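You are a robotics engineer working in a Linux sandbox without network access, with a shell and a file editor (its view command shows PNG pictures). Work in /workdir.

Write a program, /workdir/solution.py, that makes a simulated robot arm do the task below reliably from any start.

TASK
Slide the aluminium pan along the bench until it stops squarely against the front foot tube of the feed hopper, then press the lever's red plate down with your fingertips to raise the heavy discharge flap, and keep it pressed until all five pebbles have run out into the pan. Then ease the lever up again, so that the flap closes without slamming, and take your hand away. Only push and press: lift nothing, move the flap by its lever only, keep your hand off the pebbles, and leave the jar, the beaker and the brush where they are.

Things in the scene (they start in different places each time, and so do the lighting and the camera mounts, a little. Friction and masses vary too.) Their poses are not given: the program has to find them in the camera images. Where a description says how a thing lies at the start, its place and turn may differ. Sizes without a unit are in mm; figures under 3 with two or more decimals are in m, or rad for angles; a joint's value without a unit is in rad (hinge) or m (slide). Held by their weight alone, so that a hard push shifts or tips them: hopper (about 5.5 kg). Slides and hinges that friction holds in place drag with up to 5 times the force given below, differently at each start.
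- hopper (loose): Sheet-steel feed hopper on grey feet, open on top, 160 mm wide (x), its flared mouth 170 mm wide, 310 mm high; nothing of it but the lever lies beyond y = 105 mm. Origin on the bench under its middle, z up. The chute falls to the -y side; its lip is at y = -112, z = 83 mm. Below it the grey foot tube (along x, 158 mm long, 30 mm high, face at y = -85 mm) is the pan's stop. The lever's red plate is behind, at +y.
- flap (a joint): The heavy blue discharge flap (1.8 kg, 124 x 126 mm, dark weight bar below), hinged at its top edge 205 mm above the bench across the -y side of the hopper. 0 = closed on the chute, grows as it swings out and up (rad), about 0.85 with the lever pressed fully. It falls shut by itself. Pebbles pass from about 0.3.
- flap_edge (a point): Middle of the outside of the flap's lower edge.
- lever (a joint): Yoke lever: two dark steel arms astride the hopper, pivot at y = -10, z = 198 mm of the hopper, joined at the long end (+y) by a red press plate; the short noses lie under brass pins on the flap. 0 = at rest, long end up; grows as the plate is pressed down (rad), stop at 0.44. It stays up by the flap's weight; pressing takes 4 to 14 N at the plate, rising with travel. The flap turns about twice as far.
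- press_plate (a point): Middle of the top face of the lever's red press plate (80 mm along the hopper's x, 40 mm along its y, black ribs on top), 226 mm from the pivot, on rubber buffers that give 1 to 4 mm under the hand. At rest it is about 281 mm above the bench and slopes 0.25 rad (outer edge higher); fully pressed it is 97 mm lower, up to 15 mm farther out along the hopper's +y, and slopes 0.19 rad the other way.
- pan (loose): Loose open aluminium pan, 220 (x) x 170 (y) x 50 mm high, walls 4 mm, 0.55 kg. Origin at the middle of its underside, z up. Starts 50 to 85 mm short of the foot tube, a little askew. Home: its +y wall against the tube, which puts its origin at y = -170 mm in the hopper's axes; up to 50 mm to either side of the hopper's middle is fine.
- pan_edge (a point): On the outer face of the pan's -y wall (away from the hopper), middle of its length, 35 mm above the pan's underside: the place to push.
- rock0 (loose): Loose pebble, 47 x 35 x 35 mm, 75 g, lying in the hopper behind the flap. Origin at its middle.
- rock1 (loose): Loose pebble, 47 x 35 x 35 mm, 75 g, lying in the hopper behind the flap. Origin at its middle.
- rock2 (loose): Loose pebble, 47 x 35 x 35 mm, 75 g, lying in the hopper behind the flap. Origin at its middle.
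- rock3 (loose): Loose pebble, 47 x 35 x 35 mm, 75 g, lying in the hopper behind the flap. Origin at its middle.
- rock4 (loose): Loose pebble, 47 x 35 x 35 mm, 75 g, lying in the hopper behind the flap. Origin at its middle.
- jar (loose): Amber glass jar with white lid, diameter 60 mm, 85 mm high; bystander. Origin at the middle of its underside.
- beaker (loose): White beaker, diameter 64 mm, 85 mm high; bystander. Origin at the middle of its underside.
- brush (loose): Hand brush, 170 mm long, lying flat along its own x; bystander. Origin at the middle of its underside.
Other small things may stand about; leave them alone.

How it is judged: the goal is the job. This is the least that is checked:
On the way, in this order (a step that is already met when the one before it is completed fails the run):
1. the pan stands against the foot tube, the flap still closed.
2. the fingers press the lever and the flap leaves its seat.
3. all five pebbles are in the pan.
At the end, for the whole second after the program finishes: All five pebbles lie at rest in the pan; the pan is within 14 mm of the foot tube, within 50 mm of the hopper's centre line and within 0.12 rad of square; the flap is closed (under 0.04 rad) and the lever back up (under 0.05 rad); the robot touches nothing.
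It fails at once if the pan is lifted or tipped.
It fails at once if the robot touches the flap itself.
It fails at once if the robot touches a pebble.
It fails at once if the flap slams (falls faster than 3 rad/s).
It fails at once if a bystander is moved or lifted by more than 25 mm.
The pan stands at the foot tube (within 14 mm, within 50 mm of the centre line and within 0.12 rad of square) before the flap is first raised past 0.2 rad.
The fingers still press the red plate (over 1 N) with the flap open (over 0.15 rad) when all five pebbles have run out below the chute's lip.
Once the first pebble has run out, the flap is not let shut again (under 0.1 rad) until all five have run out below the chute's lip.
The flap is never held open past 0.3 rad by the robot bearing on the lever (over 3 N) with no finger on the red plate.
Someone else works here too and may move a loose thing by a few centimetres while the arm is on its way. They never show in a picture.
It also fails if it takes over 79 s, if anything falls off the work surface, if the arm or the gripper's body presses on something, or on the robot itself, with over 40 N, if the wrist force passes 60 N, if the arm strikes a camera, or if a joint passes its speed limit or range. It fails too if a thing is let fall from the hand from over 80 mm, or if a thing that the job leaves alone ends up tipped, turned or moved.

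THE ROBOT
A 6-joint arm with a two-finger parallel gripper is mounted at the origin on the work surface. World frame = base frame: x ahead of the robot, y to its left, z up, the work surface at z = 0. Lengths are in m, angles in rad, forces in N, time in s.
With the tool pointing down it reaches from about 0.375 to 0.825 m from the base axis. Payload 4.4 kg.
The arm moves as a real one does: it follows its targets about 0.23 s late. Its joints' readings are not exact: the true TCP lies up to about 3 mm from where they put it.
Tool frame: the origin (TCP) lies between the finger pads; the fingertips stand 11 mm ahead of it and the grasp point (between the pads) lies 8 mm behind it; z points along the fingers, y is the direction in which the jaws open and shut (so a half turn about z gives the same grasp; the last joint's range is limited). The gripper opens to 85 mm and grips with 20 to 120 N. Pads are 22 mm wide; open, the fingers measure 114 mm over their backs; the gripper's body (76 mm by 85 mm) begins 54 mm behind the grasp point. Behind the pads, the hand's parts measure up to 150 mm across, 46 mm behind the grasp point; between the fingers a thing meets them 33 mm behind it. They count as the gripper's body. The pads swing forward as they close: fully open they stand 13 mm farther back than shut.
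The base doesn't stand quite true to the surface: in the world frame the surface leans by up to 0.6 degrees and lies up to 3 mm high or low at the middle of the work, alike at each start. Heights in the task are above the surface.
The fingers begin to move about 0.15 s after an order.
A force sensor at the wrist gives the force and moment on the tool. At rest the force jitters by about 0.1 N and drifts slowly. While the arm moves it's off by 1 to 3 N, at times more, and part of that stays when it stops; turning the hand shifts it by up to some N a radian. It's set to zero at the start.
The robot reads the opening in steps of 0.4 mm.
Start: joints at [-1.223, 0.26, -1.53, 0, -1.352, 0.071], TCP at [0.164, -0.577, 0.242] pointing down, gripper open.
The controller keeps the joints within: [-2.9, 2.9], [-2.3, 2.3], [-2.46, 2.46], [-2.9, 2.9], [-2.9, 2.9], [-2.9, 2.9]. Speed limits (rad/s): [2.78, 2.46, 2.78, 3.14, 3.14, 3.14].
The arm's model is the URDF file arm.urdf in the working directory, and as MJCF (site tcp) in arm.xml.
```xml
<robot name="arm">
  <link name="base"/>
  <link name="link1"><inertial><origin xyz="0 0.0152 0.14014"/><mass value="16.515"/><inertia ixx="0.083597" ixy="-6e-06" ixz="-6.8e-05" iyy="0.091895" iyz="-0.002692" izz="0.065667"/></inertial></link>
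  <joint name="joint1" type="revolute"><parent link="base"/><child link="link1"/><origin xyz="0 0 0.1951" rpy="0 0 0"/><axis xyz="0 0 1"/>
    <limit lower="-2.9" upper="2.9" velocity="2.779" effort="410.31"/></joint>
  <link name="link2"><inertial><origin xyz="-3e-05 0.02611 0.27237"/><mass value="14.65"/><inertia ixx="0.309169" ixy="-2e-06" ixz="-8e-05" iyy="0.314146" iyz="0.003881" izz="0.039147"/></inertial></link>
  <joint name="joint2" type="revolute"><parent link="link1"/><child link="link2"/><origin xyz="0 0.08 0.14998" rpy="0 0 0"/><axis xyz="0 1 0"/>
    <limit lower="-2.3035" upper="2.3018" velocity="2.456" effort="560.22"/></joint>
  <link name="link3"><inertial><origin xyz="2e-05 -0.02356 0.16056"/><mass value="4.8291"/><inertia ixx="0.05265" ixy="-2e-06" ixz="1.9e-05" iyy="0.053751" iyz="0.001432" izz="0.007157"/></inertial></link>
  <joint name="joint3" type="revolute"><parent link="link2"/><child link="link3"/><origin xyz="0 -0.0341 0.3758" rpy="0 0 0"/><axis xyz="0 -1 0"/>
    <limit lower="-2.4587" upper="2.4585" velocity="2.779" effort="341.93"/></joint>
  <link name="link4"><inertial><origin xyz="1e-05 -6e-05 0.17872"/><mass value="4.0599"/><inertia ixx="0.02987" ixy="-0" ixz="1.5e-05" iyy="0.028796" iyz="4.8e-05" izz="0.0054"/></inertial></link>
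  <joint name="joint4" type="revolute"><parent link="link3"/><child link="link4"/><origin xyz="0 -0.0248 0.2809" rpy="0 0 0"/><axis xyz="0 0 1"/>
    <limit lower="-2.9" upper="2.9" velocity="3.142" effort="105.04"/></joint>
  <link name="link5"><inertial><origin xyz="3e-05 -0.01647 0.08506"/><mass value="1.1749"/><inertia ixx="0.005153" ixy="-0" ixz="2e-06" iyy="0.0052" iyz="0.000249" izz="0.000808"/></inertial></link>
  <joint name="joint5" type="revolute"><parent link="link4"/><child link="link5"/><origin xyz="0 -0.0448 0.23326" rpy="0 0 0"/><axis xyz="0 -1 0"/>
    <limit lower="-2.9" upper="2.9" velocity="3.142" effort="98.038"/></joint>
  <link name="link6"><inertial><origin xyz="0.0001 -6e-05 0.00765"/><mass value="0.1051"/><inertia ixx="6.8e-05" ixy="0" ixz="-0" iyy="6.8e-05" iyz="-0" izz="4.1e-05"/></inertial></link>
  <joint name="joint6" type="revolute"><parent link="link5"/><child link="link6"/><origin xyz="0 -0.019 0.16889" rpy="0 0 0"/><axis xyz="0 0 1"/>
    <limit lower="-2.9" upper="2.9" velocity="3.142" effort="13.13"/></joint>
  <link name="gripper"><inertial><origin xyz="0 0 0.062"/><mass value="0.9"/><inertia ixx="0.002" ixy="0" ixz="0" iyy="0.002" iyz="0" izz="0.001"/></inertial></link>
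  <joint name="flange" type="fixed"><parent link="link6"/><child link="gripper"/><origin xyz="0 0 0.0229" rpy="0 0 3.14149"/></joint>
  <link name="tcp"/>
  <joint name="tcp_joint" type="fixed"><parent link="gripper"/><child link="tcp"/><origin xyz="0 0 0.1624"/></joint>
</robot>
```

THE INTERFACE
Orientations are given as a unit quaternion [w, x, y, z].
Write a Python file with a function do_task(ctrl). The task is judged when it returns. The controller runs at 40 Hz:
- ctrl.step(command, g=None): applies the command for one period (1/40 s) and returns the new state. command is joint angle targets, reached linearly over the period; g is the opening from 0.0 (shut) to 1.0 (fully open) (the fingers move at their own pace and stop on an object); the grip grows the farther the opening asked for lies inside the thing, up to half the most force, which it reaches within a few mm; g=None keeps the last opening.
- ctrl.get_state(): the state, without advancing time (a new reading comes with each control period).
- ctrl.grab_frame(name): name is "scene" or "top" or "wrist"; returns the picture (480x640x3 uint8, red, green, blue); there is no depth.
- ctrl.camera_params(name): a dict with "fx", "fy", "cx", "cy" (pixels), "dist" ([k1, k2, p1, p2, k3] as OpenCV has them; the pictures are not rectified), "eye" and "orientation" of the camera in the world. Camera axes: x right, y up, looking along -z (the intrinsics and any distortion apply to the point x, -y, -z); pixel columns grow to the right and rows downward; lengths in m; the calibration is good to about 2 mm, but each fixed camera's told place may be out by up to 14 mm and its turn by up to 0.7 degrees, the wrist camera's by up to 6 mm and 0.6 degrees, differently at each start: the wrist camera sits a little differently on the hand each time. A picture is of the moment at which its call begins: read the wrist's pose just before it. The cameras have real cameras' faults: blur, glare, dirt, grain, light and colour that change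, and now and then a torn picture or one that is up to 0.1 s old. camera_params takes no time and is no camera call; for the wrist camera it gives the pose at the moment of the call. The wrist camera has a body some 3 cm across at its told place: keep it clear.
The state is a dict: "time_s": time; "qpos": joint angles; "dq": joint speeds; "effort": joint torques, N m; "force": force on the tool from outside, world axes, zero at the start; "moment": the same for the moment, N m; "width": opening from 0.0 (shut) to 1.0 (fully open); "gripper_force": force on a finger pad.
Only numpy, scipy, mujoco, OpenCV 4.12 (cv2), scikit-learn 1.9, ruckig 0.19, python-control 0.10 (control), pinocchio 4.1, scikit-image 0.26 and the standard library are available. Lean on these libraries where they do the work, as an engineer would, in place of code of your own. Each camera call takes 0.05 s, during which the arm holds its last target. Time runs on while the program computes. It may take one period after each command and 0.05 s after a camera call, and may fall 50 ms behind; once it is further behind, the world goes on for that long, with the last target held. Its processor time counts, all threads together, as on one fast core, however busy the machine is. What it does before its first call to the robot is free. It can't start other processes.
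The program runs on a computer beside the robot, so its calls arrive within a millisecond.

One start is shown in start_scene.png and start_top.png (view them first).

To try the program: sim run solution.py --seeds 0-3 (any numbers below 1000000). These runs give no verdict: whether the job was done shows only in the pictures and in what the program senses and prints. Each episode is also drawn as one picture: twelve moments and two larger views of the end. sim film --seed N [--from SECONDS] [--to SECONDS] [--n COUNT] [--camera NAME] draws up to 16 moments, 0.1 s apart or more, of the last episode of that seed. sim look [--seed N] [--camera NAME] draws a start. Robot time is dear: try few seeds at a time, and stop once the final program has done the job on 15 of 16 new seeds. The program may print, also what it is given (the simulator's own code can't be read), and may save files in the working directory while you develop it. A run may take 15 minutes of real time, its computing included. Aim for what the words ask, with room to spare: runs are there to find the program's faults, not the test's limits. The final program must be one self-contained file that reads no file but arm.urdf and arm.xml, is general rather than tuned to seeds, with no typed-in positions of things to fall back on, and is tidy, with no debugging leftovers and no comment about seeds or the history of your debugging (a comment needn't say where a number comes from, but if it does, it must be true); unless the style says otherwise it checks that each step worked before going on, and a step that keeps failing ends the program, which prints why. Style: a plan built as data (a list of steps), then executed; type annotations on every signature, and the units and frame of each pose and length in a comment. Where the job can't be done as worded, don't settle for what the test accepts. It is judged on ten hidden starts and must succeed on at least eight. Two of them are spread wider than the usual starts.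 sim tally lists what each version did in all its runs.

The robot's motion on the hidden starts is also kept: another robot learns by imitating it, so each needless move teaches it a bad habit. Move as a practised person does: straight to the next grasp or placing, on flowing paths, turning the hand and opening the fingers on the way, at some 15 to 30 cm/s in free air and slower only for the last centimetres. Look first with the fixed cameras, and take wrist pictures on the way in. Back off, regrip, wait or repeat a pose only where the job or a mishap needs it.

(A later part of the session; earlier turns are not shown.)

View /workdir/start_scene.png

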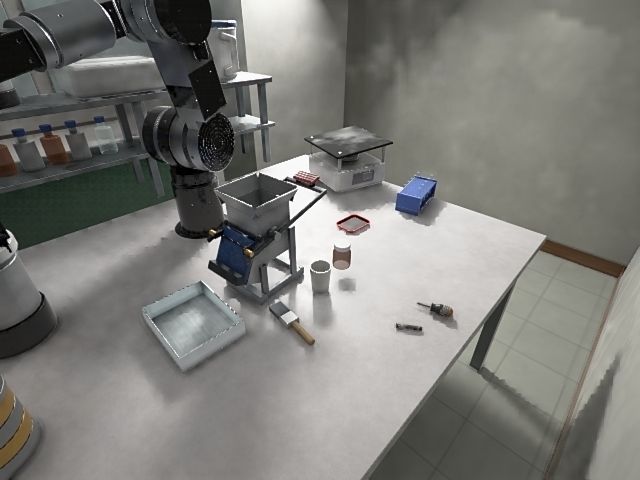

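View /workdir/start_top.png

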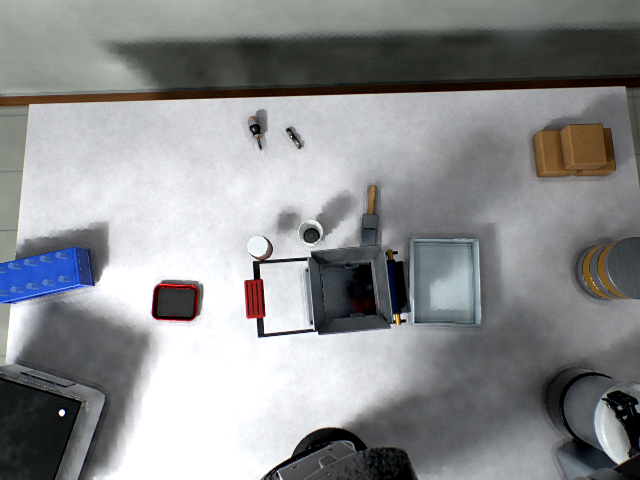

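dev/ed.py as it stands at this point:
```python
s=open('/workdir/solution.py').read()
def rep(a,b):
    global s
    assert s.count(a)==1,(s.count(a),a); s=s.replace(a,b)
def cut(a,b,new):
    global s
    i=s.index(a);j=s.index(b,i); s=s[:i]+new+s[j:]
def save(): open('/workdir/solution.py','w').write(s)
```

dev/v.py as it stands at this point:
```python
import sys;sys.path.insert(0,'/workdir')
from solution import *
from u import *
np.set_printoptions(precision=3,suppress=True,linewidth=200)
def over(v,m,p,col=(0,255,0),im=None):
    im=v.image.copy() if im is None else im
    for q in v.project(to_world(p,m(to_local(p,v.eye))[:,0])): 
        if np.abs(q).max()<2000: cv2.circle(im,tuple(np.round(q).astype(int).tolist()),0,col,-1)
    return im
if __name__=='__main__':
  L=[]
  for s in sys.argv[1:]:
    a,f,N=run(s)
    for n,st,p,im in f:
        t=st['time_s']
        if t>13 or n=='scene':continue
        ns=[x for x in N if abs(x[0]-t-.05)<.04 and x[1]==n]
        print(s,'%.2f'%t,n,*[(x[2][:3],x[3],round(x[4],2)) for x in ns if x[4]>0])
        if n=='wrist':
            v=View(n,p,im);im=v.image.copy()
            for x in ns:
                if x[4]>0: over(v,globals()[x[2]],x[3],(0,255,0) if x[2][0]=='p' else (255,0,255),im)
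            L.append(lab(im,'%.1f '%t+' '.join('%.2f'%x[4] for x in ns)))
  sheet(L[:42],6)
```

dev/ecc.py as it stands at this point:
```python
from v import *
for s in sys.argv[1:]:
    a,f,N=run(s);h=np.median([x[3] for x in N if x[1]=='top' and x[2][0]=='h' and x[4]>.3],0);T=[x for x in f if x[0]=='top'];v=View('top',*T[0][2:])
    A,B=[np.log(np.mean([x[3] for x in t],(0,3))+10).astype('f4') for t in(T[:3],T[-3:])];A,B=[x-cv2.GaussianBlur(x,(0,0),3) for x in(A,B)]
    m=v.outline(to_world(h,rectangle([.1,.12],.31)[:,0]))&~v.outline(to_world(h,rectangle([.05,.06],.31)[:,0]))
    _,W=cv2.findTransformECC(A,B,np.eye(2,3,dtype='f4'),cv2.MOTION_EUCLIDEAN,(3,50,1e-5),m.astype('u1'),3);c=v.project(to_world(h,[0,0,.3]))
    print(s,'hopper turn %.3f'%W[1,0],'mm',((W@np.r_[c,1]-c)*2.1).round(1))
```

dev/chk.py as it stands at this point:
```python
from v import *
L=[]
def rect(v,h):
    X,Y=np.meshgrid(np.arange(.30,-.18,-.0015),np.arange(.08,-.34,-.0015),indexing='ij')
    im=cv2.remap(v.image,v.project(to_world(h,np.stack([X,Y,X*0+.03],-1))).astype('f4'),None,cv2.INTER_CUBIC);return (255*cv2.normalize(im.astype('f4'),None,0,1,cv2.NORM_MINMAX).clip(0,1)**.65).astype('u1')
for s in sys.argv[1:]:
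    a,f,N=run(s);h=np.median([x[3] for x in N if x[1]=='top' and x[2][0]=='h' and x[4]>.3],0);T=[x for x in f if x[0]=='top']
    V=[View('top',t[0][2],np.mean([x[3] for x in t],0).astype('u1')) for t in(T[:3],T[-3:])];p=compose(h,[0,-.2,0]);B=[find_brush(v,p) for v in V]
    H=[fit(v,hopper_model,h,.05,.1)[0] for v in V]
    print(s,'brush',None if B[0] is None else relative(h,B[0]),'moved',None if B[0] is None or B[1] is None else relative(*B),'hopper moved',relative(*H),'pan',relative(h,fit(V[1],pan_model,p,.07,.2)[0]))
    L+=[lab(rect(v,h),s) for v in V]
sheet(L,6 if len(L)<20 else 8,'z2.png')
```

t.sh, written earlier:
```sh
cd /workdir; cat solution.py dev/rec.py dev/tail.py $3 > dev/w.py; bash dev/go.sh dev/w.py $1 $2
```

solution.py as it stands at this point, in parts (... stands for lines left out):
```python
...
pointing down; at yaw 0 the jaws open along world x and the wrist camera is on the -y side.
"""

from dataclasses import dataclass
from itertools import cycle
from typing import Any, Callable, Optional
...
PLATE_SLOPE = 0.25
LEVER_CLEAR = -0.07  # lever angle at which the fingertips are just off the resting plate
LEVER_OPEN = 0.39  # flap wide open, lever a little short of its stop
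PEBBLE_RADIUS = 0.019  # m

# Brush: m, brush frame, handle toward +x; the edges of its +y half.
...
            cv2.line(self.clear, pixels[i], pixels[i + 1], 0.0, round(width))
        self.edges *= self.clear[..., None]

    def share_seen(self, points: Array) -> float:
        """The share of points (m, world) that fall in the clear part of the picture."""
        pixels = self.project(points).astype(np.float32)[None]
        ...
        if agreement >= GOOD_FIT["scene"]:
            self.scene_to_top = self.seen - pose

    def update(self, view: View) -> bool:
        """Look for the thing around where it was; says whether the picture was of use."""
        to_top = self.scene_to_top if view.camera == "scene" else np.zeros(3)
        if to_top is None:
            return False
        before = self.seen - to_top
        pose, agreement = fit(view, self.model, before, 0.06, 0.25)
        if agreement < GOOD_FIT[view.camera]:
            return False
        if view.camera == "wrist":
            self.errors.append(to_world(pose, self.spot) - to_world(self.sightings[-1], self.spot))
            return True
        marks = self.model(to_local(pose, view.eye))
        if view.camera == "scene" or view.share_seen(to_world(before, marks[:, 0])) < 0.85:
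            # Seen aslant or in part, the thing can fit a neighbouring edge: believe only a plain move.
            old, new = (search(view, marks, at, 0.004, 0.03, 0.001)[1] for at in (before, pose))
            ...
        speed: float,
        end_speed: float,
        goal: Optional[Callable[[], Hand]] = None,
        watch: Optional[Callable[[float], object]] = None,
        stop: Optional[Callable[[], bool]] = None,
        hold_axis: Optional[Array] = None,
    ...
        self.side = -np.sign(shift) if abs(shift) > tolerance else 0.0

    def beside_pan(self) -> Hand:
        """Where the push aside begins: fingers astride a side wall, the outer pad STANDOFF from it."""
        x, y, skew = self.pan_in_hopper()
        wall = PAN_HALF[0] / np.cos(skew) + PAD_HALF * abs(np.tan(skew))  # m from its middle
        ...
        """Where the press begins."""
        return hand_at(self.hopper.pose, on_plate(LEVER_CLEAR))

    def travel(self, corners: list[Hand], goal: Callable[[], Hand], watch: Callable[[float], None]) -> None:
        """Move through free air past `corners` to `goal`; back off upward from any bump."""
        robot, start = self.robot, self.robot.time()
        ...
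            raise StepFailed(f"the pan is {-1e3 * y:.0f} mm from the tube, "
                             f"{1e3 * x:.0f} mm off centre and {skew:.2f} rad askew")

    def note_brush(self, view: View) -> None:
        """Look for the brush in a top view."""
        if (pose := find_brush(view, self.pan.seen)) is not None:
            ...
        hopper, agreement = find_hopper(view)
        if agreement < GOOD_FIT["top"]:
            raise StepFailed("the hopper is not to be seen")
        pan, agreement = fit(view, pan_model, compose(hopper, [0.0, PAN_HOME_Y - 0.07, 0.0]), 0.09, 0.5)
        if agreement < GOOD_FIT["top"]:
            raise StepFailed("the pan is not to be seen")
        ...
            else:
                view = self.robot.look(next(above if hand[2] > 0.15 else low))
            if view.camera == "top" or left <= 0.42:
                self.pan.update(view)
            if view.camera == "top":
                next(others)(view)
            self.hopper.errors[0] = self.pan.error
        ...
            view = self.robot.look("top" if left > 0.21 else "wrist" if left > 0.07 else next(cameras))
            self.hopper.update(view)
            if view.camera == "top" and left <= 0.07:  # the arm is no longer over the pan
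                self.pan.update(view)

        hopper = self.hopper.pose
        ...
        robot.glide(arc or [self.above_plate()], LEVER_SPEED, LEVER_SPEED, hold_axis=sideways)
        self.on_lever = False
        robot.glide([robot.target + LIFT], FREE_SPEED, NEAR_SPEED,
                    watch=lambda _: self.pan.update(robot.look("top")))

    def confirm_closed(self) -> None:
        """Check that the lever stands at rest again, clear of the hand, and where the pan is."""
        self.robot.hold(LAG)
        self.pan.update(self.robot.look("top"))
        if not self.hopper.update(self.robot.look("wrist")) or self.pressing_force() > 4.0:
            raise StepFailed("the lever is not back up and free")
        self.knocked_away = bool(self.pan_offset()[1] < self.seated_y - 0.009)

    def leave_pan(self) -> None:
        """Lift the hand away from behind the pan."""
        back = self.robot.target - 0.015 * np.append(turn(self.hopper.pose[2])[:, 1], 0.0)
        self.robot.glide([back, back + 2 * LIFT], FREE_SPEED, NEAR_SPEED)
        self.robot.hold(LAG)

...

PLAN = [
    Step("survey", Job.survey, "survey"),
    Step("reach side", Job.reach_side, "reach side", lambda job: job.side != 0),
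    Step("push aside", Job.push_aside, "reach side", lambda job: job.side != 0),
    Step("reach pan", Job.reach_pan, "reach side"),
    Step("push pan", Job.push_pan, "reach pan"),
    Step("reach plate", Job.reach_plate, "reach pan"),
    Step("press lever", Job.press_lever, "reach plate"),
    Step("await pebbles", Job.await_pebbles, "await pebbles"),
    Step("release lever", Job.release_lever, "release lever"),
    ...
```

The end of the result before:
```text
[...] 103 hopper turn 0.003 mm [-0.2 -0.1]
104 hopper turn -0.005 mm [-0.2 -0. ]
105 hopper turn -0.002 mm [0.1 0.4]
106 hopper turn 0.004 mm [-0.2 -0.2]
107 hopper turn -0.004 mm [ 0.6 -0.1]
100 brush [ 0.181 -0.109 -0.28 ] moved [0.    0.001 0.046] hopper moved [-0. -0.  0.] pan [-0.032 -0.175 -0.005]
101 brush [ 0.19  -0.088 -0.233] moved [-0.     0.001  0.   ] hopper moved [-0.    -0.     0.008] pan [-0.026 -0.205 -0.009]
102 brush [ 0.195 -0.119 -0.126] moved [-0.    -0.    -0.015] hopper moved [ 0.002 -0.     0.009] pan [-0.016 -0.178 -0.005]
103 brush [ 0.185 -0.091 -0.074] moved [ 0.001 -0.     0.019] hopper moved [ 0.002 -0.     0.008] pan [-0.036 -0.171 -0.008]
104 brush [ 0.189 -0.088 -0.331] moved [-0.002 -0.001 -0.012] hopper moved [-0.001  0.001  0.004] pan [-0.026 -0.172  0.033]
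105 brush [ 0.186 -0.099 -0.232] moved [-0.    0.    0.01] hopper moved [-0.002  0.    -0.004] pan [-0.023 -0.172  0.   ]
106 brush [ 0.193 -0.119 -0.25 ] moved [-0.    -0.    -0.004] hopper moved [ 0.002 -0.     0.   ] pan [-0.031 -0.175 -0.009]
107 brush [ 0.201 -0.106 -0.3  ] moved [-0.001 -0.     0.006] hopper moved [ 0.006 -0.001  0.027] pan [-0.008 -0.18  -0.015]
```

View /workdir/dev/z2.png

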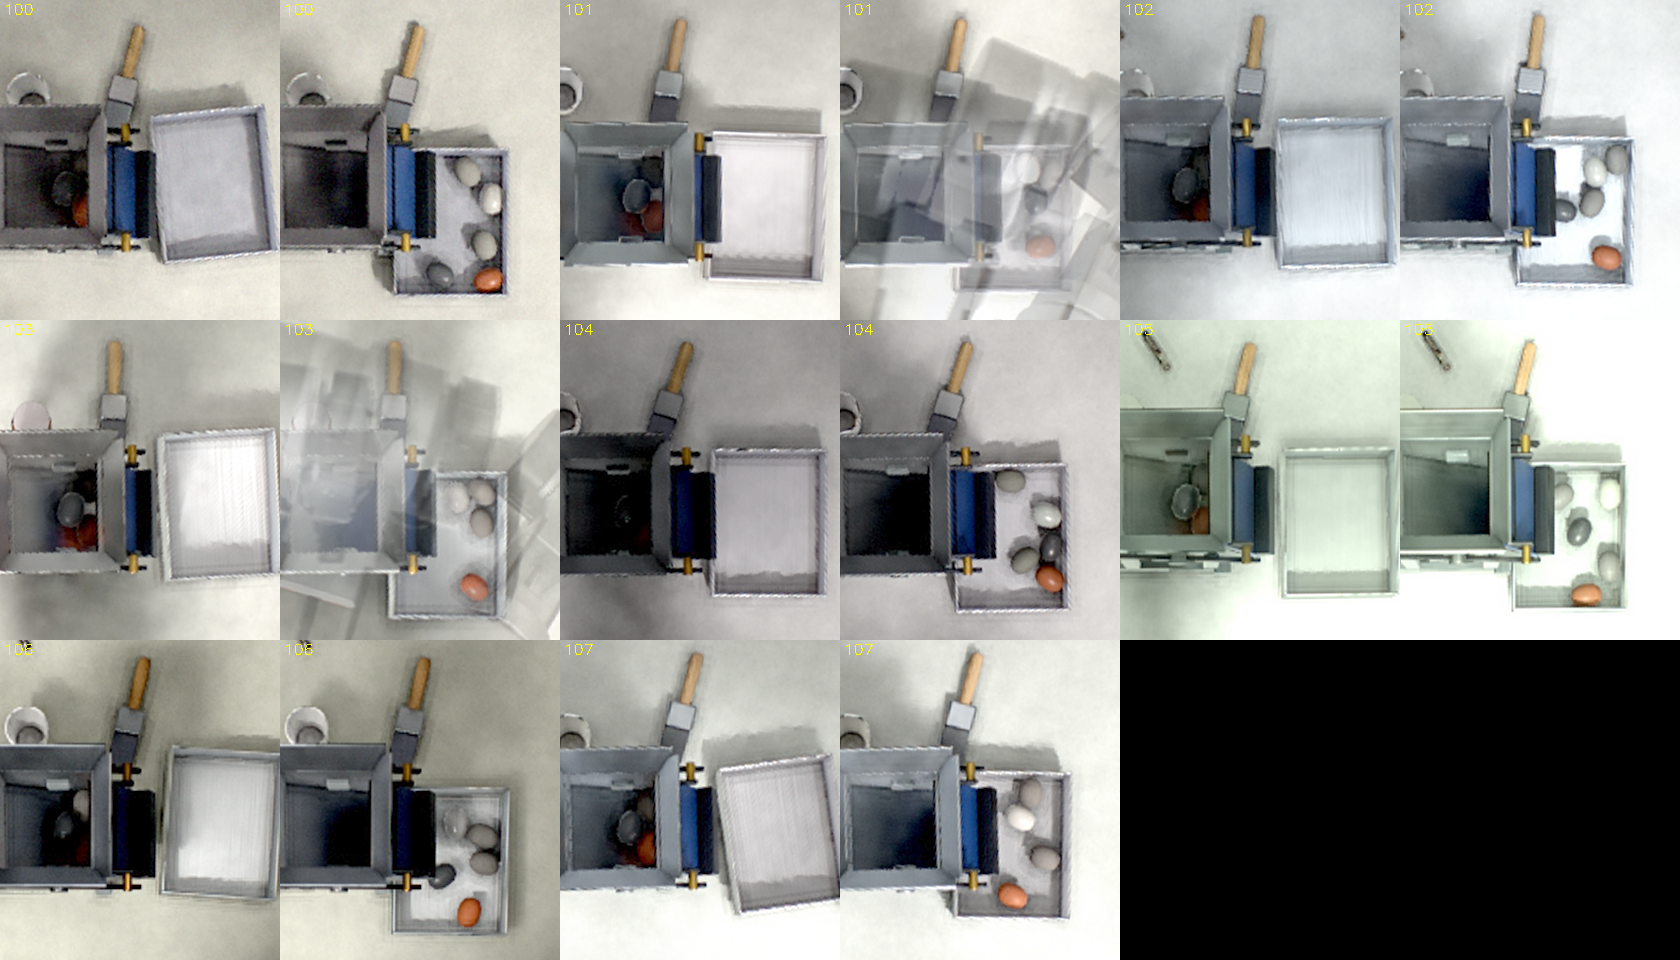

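```bash
cd /workdir/dev; python3 - <<'E'
from ed import *
rep('from dataclasses','from copy import copy\nfrom dataclasses')
rep('PEBBLE_RADIUS =','''HOPPER_HULL = np.array([[side * x, y, z] for side in (-1, 1) for x, y, z in [  # flap, lever noses, mouth
    (0.070, -0.156, 0.075), (0.070, -0.156, 0.115), (0.090, -0.128, 0.170), (0.090, -0.088, 0.310),
    (0.090, 0.088, 0.310)]])
PEBBLE_RADIUS =''')
rep('    def share_seen','''    def without_hopper(self, hopper: Pose) -> "View":
        """A copy that ignores the hopper, whose edges would pass for the pan's."""
        view = copy(self)
        view.clear = self.clear * ~self.outline(to_world(hopper, HOPPER_HULL))
        view.edges = self.edges * view.clear[..., None]
        return view

    def share_seen''')
rep('''    def update(self, view: View) -> bool:
        """Look for the thing around where it was; says whether the picture was of use."""''','''    def update(self, view: View, behind: Optional[Pose] = None) -> bool:
        """Look for the thing around where it was; says whether the picture was of use.

        `behind` is the pose of the hopper, if that hides part of the thing from this camera.
        """''')
rep('''        pose, agreement = fit(view, self.model, before, 0.06, 0.25)
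''','''        marks = self.model(to_local(before, view.eye))
        arm_in_the_way = view.share_seen(to_world(before, marks[:, 0])) < 0.85
        if behind is not None:
            view = view.without_hopper(behind)
        pose, agreement = fit(view, self.model, before, 0.06, 0.25)
''')
rep('''        marks = self.model(to_local(pose, view.eye))
        if view.camera == "scene" or view.share_seen(to_world(before, marks[:, 0])) < 0.85:''','''        if view.camera == "scene" or arm_in_the_way:''')
rep('    def note_brush','''    def note_pan(self, view: View) -> None:
        """Look for the pan in a view."""
        self.pan.update(view, self.hopper.seen if view.camera == "top" else None)

    def note_brush''')
import ed
ed.s=ed.s.replace('self.pan.update(view)\n','self.note_pan(view)\n').replace('self.pan.update(robot.look','self.note_pan(robot.look').replace('self.pan.update(self.robot.look','self.note_pan(self.robot.look').replace('Callable[[float], object]','Callable[[float], None]')
rep('        pan, agreement = fit(view, pan_model, compose(hopper, [0.0, PAN_HOME_Y - 0.07, 0.0]), 0.09, 0.5)','''        before_chute = compose(hopper, [0.0, PAN_HOME_Y - 0.07, 0.0])
        pan, agreement = fit(view.without_hopper(hopper), pan_model, before_chute, 0.09, 0.5)''')
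save()
E
cat > e14.py <<'E'
from v import *
class C:
    def get_state(s):return s.f[1]
    def camera_params(s,n):return s.f[2]
    def grab_frame(s,n):return s.f[3]
for s in [*range(100,108),1,2,3,4,6,9,10,11,14,15]:
    a,f,N=run(s);c=C();c.f=f[0];R=Robot(c);h=np.median([x[3] for x in N if x[1]=='top' and x[2][0]=='h' and x[4]>.3],0)
    tp=[x[2]['time_s'] for x in a if x[2]['force'][2]>8 and x[2]['time_s']>8][0];T=[x for x in f if x[0]=='top'];k=max(i for i,x in enumerate(T) if x[1]['time_s']<tp);o=[]
    for i in (0,k-1,k,k+1,k+2,k+3):
        c.f=T[i];v=R.look('top').without_hopper(h);q,g=fit(v,pan_model,compose(h,[-.02,-.17,0] if i else [0,-.24,0]),*((.06,.25) if i else (.09,.5)));o.append('%4d%5d%4d(%d)'%(*(relative(h,q)*1e3).round(),g*100)+(' |' if i in(0,k) else ''))
        if i==k:p=q
    A,B=[np.log(np.mean([x[3] for x in t],(0,3))+10).astype('f4') for t in(T[k-1:k+1],T[k+1:k+3])];A,B=[x-cv2.GaussianBlur(x,(0,0),3) for x in(A,B)]
    m=v.outline(to_world(p,rectangle(PAN_HALF+.015,.05)[:,0]))&~v.outline(to_world(p,rectangle(PAN_HALF-.008,.05)[:,0]))&(v.clear>0)
    try:_,W=cv2.findTransformECC(A,B,np.eye(2,3,dtype='f4'),cv2.MOTION_EUCLIDEAN,(3,80,1e-5),m.astype('u1'),5);u=v.project(to_world(p,[0,0,.05]));e=((v.locate(W@np.r_[u,1],.05)-v.locate(u,.05))@turn(h[2])*1e3)[:2].round(1)
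    except:e=0
    print('%3d'%s,*o,'ecc',e)
E
python3 e14.py
```

```text
100   26 -242 112(41) |  -34 -170  20(47)  -33 -169  13(48) |  -33 -172  13(44)  -33 -173   5(44)  -33 -173   5(44) ecc [ 0.8 -1.9]
101   -9 -230 -42(50) |  -26 -176  -4(47)  -26 -176  -4(47) |  -27 -179  -2(48)  -27 -179  -2(47)  -27 -179  -2(47) ecc [ 0.  -4.5]
102   13 -246  15(41) |  -13 -170   4(51)  -13 -170   4(51) |  -15 -179 -22(50)  -15 -179 -22(49)  -15 -179 -22(50) ecc 0
103   25 -251  51(47) |  -35 -170   4(50)  -35 -170   4(50) |  -36 -171  -9(51)  -36 -171  -9(51)  -36 -171  -9(51) ecc [-0.6 -2.9]
104   -3 -226  18(45) |  -26 -168  32(49)  -26 -168  32(49) |  -25 -173  27(46)  -25 -173  27(46)  -25 -173  27(46) ecc [ 0.6 -2.7]
105   -1 -253  -4(43) |  -23 -169   4(53)  -23 -169   0(53) |  -23 -173  -4(50)  -23 -173  -4(50)  -23 -173   0(50) ecc [ 0.2 -2.8]
106   26 -254 -63(46) |  -29 -175   0(47)  -29 -175   0(46) |  -32 -177 -20(45)  -32 -177 -20(45)  -32 -177 -20(45) ecc [-2.4 -4.1]
107   10 -256 142(45) |   -7 -176   0(50)   -6 -176   0(50) |   -7 -179 -23(49)   -7 -179 -19(49)   -7 -179 -19(49) ecc [-0.9 -2.9]
  1  -12 -232 -22(37) |  -24 -170   8(41)  -24 -170  10(41) |  -27 -175  -6(37)  -27 -175  -6(38)  -27 -175  -6(38) ecc [-2.6 -5.3]
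  2   12 -238 -92(40) |  -30 -178   0(36)  -29 -178   4(36) |  -30 -179  -4(37)  -30 -178  -4(38)  -30 -178  -4(38) ecc [-0.8 -1.3]
  3  -18 -250 -78(44) |  -37 -174  -4(49)  -37 -174   0(49) |  -41 -180  -9(47)  -42 -180  -8(48)  -42 -180  -5(48) ecc [-0.8 -4.1]
  4    8 -235 -83(44) |  -26 -166  -9(43)  -26 -166  -9(43) |  -28 -181 -33(38)  -28 -181 -38(38)  -28 -181 -33(38) ecc [-2.3 -4.4]
  6   26 -235 -42(39) |  -24 -174  -4(46)  -24 -174  -4(47) |  -23 -179   9(45)  -23 -179   9(46)  -23 -179   7(46) ecc [ 2.  -4.1]
  9   12 -228 110(37) |  -38 -175  -9(40)  -38 -175 -11(41) |  -40 -176 -18(37)  -39 -177 -18(38)  -39 -177 -18(38) ecc [-0.6 -3.1]
 10   -5 -255  64(40) |  -30 -164   4(50)  -30 -164   0(51) |  -31 -167 -27(44)  -31 -167 -31(44)  -31 -167 -31(44) ecc [-1.7 -2.5]
 11  -27 -220 -92(46) |  -24 -170   0(46)  -30 -168  28(31) |  -23 -174 -46(38)  -35 -173  -4(39)  -36 -173  -9(39) ecc [-0.9 -0.9]
 14   10 -242  59(41) |  -19 -175   4(44)  -19 -175   4(43) |  -20 -180   9(40)  -20 -180   9(40)  -20 -180   9(40) ecc [-1.1 -5.8]
 15    5 -256 -24(45) |  -32 -176   4(50)  -32 -176   4(49) |  -32 -179 -13(48)  -32 -179 -17(48)  -32 -179 -13(48) ecc [-1.6 -4. ]
```

```bash
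cd /workdir/dev; cat > e15.py <<'E'
from v import *
import solution
class C:
    def get_state(s):return s.f[1]
    def camera_params(s,n):return s.f[2]
    def grab_frame(s,n):return s.f[3]
H0=HOPPER_HULL.copy();H1=np.array([[k*x,y,z] for k in(-1,1) for x,y,z in[(.066,-.152,.085),(.066,-.152,.105),(.066,-.085,.31),(.066,.085,.31)]])
def heavy(eye):
    m=pan_model(eye);x=m[:,0];return np.concatenate([m,*[m[(x[:,1]>.08)&(x[:,2]>.04)&(abs(x[:,0])>.05)]]*1])
E=[]
for s in [*range(100,108),0,1,2,3,4,6,9,10,11,12,13,14,15]:
    a,f,N=run(s);c=C();c.f=f[0];R=Robot(c);h=np.median([x[3] for x in N if x[1]=='top' and x[2][0]=='h' and x[4]>.3],0)
    w=lambda k:np.median([x[3] for x in N if x[1]=='wrist' and x[2][0]==k and x[4]>.35 and (k=='h' or x[0]<5)],0);tr=(w('p')-w('h'))@turn(h[2])[:,1]*1e3
    tp=[x[2]['time_s'] for x in a if x[2]['force'][2]>8 and x[2]['time_s']>8][0];T=[x for x in f if x[0]=='top'];k=max(i for i,x in enumerate(T) if x[1]['time_s']<tp);o=[]
    for i in (0,k,k+2):
        c.f=T[i];v0=R.look('top')
        for H,m in((None,pan_model),(H0,pan_model),(H1,pan_model),(H1,heavy)):
            solution.HOPPER_HULL=H;v=v0 if H is None else v0.without_hopper(h)
            q,g=fit(v,m,compose(h,[-.02,-.17,0] if i else [0,-.24,0]),*((.06,.25) if i else (.09,.5)));o.append(relative(h,q)[1]*1e3-(-170 if i else tr))
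    E.append(o);print('%3d'%s,np.round(o).astype(int).reshape(3,4).tolist())
print(np.mean(E,0),np.std(E,0))
E
python3 e15.py
```

```text
100 [[-3, -5, -4, -4], [-3, 1, 0, 0], [-5, -3, -2, -2]]
101 [[15, -3, -3, -1], [6, -6, -6, -6], [-29, -9, -11, -11]]
102 [[3, -5, -6, -2], [0, 0, 0, 0], [-8, -9, -9, -9]]
103 [[4, 2, 3, 3], [1, 0, 1, 0], [-1, -1, -1, -1]]
104 [[2, 11, 11, 10], [2, 2, 2, 2], [-2, -3, -4, -3]]
105 [[3, -2, 2, 2], [1, 1, 0, 0], [-2, -3, -2, -2]]
106 [[-2, -2, -2, -2], [-2, -5, -4, -5], [-5, -7, -8, -8]]
107 [[-1, -2, -2, -1], [-9, -6, -6, -6], [-10, -9, -9, -9]]
  0 [[-3, 1, 1, 1], [0, -2, -1, -1], [-1, -4, -5, -5]]
  1 [[2, 9, -1, 0], [-1, 0, -1, -1], [-4, -5, -5, -5]]
  2 [[-9, -8, -8, -8], [-10, -8, -8, -7], [-11, -8, -9, -9]]
  3 [[-4, -8, -5, -5], [-3, -4, -4, -4], [-10, -10, -10, -7]]
  4 [[9, 11, 9, 9], [-6, 4, 4, 3], [-8, -11, -11, -5]]
  6 [[-1, 0, -6, -6], [-1, -4, -4, -4], [-6, -9, -9, -9]]
  9 [[-1, -1, -1, -1], [-5, -5, -5, -4], [-7, -7, -7, -7]]
 10 [[9, -1, 8, 8], [-4, 6, 6, 5], [-3, 3, 0, 0]]
 11 [[-2, 4, 4, 4], [3, 2, 0, 2], [-1, -3, -7, -7]]
 12 [[-3, -2, -3, -2], [-3, -3, -3, -3], [-5, -5, -5, -6]]
 13 [[-5, -4, -5, -5], [1, -5, -6, -3], [-4, -8, -4, -5]]
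 14 [[-3, -3, -3, -3], [-5, -5, -6, -6], [-9, -10, -10, -10]]
 15 [[-6, -6, -6, -6], [-6, -6, -7, -7], [-6, -9, -10, -10]]
[ 0.23  -0.677 -0.738 -0.239 -2.174 -1.988 -2.253 -2.062 -6.537 -6.144 -6.571 -6.18 ] [5.419 5.369 5.173 4.906 3.848 3.782 3.62  3.477 5.873 3.466 3.308 3.06 ]
```

```bash
cd /workdir/dev; python3 - <<'E'
from ed import *
cut('HOPPER_HULL = ','PEBBLE_RADIUS =','''HOPPER_HULL = np.array([  # corners of the flap's weight bar and of the mouth above it
    [x, y, z] for x in (-0.066, 0.066) for y, z in ((-0.152, 0.085), (-0.152, 0.105), (-0.085, 0.31), (0.085, 0.31))
])
''')
rep('''        self.knocked_away = bool(self.pan_offset()[1] < self.seated_y - 0.009)
''','''        self.knocked_away = bool(self.pan_offset()[1] < self.seated_y - 0.009)
        if self.knocked_away and self.pan.scene_to_top is not None:  # the scene camera has to agree
            away = -turn(self.hopper.pose[2])[:, 1]
            slide = Slide(self.empty_pan, self.pan.seen - self.pan.scene_to_top, away)
            self.knocked_away = slide.measure(self.robot.look("scene"), 0.05) > 0.008
''')
save()
E
cat > e16.py <<'E'
from v import *
class C:
    def get_state(s):return s.f[1]
    def camera_params(s,n):return s.f[2]
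    def grab_frame(s,n):return s.f[3]
for s in [*range(100,108),1,2,3,4,9,10,11,15]:
    a,f,N=run(s);c=C();c.f=f[0];R=Robot(c);h=np.median([x[3] for x in N if x[1]=='top' and x[2][0]=='h' and x[4]>.3],0)
    tp=[x[2]['time_s'] for x in a if x[2]['force'][2]>8 and x[2]['time_s']>8][0];T=[x for x in f if x[0]=='scene' and tp-2.5<x[1]['time_s']<tp+3];V=[]
    for x in(T[0],T[-1]):c.f=x;V.append(R.look('scene'))
    p=[x[3] for x in N if x[1]=='scene' and tp<x[0]<tp+3][0];print(s,'%.0f'%(1e3*Slide(V[0],p,-turn(h[2])[:,1]).measure(V[1],.05)),end='; ')
E
python3 e16.py; echo; md5sum ../solution.py
cat > batch.sh <<'E'
cd /workdir/dev; bash t.sh $1-$2 | grep -v -e drawn -e release -e 'press lever  ' -e 'await pebbles t' -e 'reach side  ' -e 'reach pan  ' -e 'push aside  ' -e printed | sed 's/tcp .* F/F/; s/(forces.*limit)//' ; S=$(seq $1 $2); python3 ecc.py $S; python3 chk.py $S
E
bash batch.sh 200 207
```

View /workdir/dev/z2.png

```text
100 0; 101 4; 102 10; 103 5; 104 3; 105 5; 106 4; 107 5; 1 7; 2 2; 3 4; 4 5; 9 -4; 10 4; 11 3; 15 5; 
175cdd5a56a1df5b452ad5b89c5b7061  ../solution.py
seed 200: ran (19.65 s, 0.2 s of it while the program computed)
  peaks : {'wrist_N': 12.83, 'joint_speed': 0.25}
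    survey        t=0.2 hop [ 0.515 -0.044 -0.195] pan [ 0.001 -0.077 -0.019] F [0. 0. 0.]
    push pan      t=8.9 hop [ 0.528 -0.026 -0.195] pan [-0.033  0.     0.   ] F [ 6.3 12.6  2.3]
    reach plate   t=12.5 hop [ 0.52  -0.03  -0.222] pan [-0.025  0.001  0.04 ] F [3.7 8.5 2.4]
    confirm closed t=18.2 hop [ 0.52  -0.03  -0.222] pan [-0.017 -0.01   0.007] F [0.5 0.8 0.3]
    Done.
    change [7.82, 3.18, 7.5, 2.24, 7.47, 0.22, 7.45, 0.0]
seed 201: ran (20.01 s, 0.21 s of it while the program computed)
  peaks : {'wrist_N': 15.02, 'joint_speed': 0.19}
    survey        t=0.2 hop [0.619 0.05  0.051] pan [ 0.012 -0.068  0.013] F [0. 0. 0.]
    push pan      t=9.9 hop [0.619 0.048 0.051] pan [-0.019  0.     0.   ] F [ 2.5 12.9  2.4]
    reach plate   t=13.4 hop [0.622 0.045 0.047] pan [-0.018  0.002  0.013] F [ 1.8 10.5  2.4]
    confirm closed t=18.6 hop [0.622 0.045 0.047] pan [-0.02  -0.002 -0.005] F [0.4 0.2 0.6]
    Done.
    change [8.1, 0.0, 7.98, 0.0]
seed 202: ran (20.15 s, 0.25 s of it while the program computed)
  peaks : {'wrist_N': 11.28, 'joint_speed': 0.19}
    survey        t=0.2 hop [0.509 0.07  0.112] pan [-0.005 -0.076  0.083] F [0. 0. 0.]
    push pan      t=9.4 hop [0.501 0.079 0.112] pan [-0.017  0.     0.   ] F [ 3.  11.5  1.6]
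    reach plate   t=13.0 hop [0.507 0.077 0.116] pan [-0.02  -0.     0.004] F [2.6 9.9 2.1]
    confirm closed t=18.7 hop [0.507 0.076 0.116] pan [-0.021 -0.006  0.   ] F [0.7 1.2 0.7]
    Done.
    change [7.87, 2.31, 7.46, 0.78, 7.56, 0.02, 7.38, 0.0]
seed 203: ran (19.64 s, 0.22 s of it while the program computed)
  peaks : {'wrist_N': 11.29, 'joint_speed': 0.22}
    survey        t=0.2 hop [ 0.597  0.097 -0.163] pan [-0.01  -0.054 -0.013] F [0. 0. 0.]
    push pan      t=9.5 hop [ 0.6    0.077 -0.163] pan [-0.032  0.     0.   ] F [ 5.9 11.4  3.7]
    reach plate   t=13.0 hop [ 0.603  0.08  -0.158] pan [-0.029  0.002 -0.004] F [4.  8.5 2.1]
    confirm closed t=18.2 hop [ 0.604  0.08  -0.158] pan [-0.028 -0.001 -0.026] F [0.5 0.5 0.9]
    Done.
    change [5.28, 0.04, 5.28, 0.0]
seed 204: ran (16.41 s, 0.21 s of it while the program computed)
  peaks : {'wrist_N': 16.8, 'joint_speed': 0.25}
    survey        t=0.2 hop [ 0.584  0.059 -0.176] pan [-0.023 -0.08  -0.046] F [0. 0. 0.]
    push pan      t=6.3 hop [ 0.576  0.07  -0.176] pan [-0.027  0.     0.   ] F [ 5.8 19.9  2.8]
    reach plate   t=9.8 hop [ 0.577  0.072 -0.18 ] pan [-0.025 -0.    -0.004] F [ 2.3 13.   1.5]
    confirm closed t=15.0 hop [ 0.577  0.071 -0.18 ] pan [-0.026 -0.004 -0.019] F [0.4 0.7 0.6]
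    Done.
    change [4.99, 0.37, 5.03, 0.0]
seed 205: ran (19.52 s, 0.19 s of it while the program computed)
  peaks : {'wrist_N': 13.87, 'joint_speed': 0.24}
    survey        t=0.2 hop [ 0.506 -0.094 -0.213] pan [ 0.003 -0.087 -0.083] F [0. 0. 0.]
    push pan      t=9.1 hop [ 0.502 -0.091 -0.204] pan [-0.035 -0.     0.   ] F [ 4.3 14.7  2.2]
    reach plate   t=12.7 hop [ 0.508 -0.096 -0.204] pan [-0.035 -0.007 -0.022] F [ 3.9 13.   2.2]
    confirm closed t=18.1 hop [ 0.508 -0.097 -0.204] pan [-0.038 -0.01  -0.013] F [1.1 0.8 1.1]
    Done.
    change [7.99, 0.84, 8.0, 0.0, 8.0, 0.0]
seed 206: ran (21.46 s, 0.16 s of it while the program computed)
  peaks : {'wrist_N': 15.23, 'joint_speed': 0.2}
    survey        t=0.1 hop [ 0.635  0.04  -0.112] pan [ 0.021 -0.083  0.088] F [0. 0. 0.]
    push pan      t=10.8 hop [ 0.634  0.041 -0.112] pan [-0.03 -0.    0.  ] F [ 3.4 17.   2.2]
    reach plate   t=14.3 hop [ 0.642  0.041 -0.112] pan [-0.035 -0.002  0.   ] F [ 2.8 12.4  3. ]
    confirm closed t=20.0 hop [ 0.642  0.041 -0.112] pan [-0.036 -0.007 -0.023] F [0.6 0.4 0.7]
    Done.
    change [6.23, 2.98, 6.0, 2.12, 6.05, 0.46, 5.95, 0.16]
seed 207: ran (19.73 s, 0.21 s of it while the program computed)
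  peaks : {'wrist_N': 13.86, 'joint_speed': 0.21}
    survey        t=0.2 hop [ 0.445 -0.002  0.055] pan [ 0.012 -0.076 -0.047] F [0. 0. 0.]
    push pan      t=9.4 hop [0.456 0.005 0.059] pan [-0.031  0.     0.   ] F [ 3.7 13.6  1.8]
    reach plate   t=12.9 hop [0.461 0.001 0.059] pan [-0.028 -0.007  0.   ] F [ 2.9 10.7  3.4]
    confirm closed t=18.3 hop [0.461 0.001 0.059] pan [-0.03  -0.011 -0.019] F [0.4 0.7 0.6]
    Done.
    change [4.87, 0.65, 5.69, 0.17, 4.61, 0.0]
8 run

200 hopper turn -0.007 mm [-0.  -0.1]
201 hopper turn 0.003 mm [-0.2  0. ]
202 hopper turn -0.006 mm [0.3 0.1]
203 hopper turn -0.006 mm [0.2 0.3]
204 hopper turn -0.003 mm [-0.1  0.3]
205 hopper turn -0.004 mm [-0.1  0.4]
206 hopper turn -0.001 mm [ 0.2 -0. ]
207 hopper turn -0.004 mm [0.1 0. ]
200 brush [ 0.188 -0.122 -0.159] moved [-0.     0.    -0.003] hopper moved [-0.    -0.     0.004] pan [-0.023 -0.166  0.05 ]
201 brush [ 0.191 -0.121 -0.284] moved [ 0.     0.001 -0.009] hopper moved [0.001 0.    0.   ] pan [-0.02  -0.176 -0.033]
202 brush [ 0.194 -0.103 -0.164] moved [-0.     0.     0.047] hopper moved [0.    0.    0.008] pan [-0.022 -0.174  0.031]
203 brush [ 0.182 -0.095 -0.024] moved [-0.    -0.     0.004] hopper moved [-0.001 -0.     0.008] pan [-0.028 -0.171 -0.004]
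204 brush [ 0.189 -0.107 -0.285] moved [ 0.001 -0.001  0.003] hopper moved [-0.     0.     0.004] pan [-0.028 -0.174 -0.013]
205 brush [ 0.188 -0.1   -0.171] moved [ 0.001 -0.001  0.019] hopper moved [ 0.001 -0.001  0.009] pan [-0.038 -0.177  0.004]
206 brush [ 0.181 -0.102 -0.229] moved [-0.     0.001 -0.013] hopper moved [0.    0.001 0.004] pan [-0.036 -0.177 -0.019]
207 brush [ 0.189 -0.121 -0.151] moved [-0.    -0.     0.006] hopper moved [-0.     0.     0.004] pan [-0.03  -0.184 -0.024]
```

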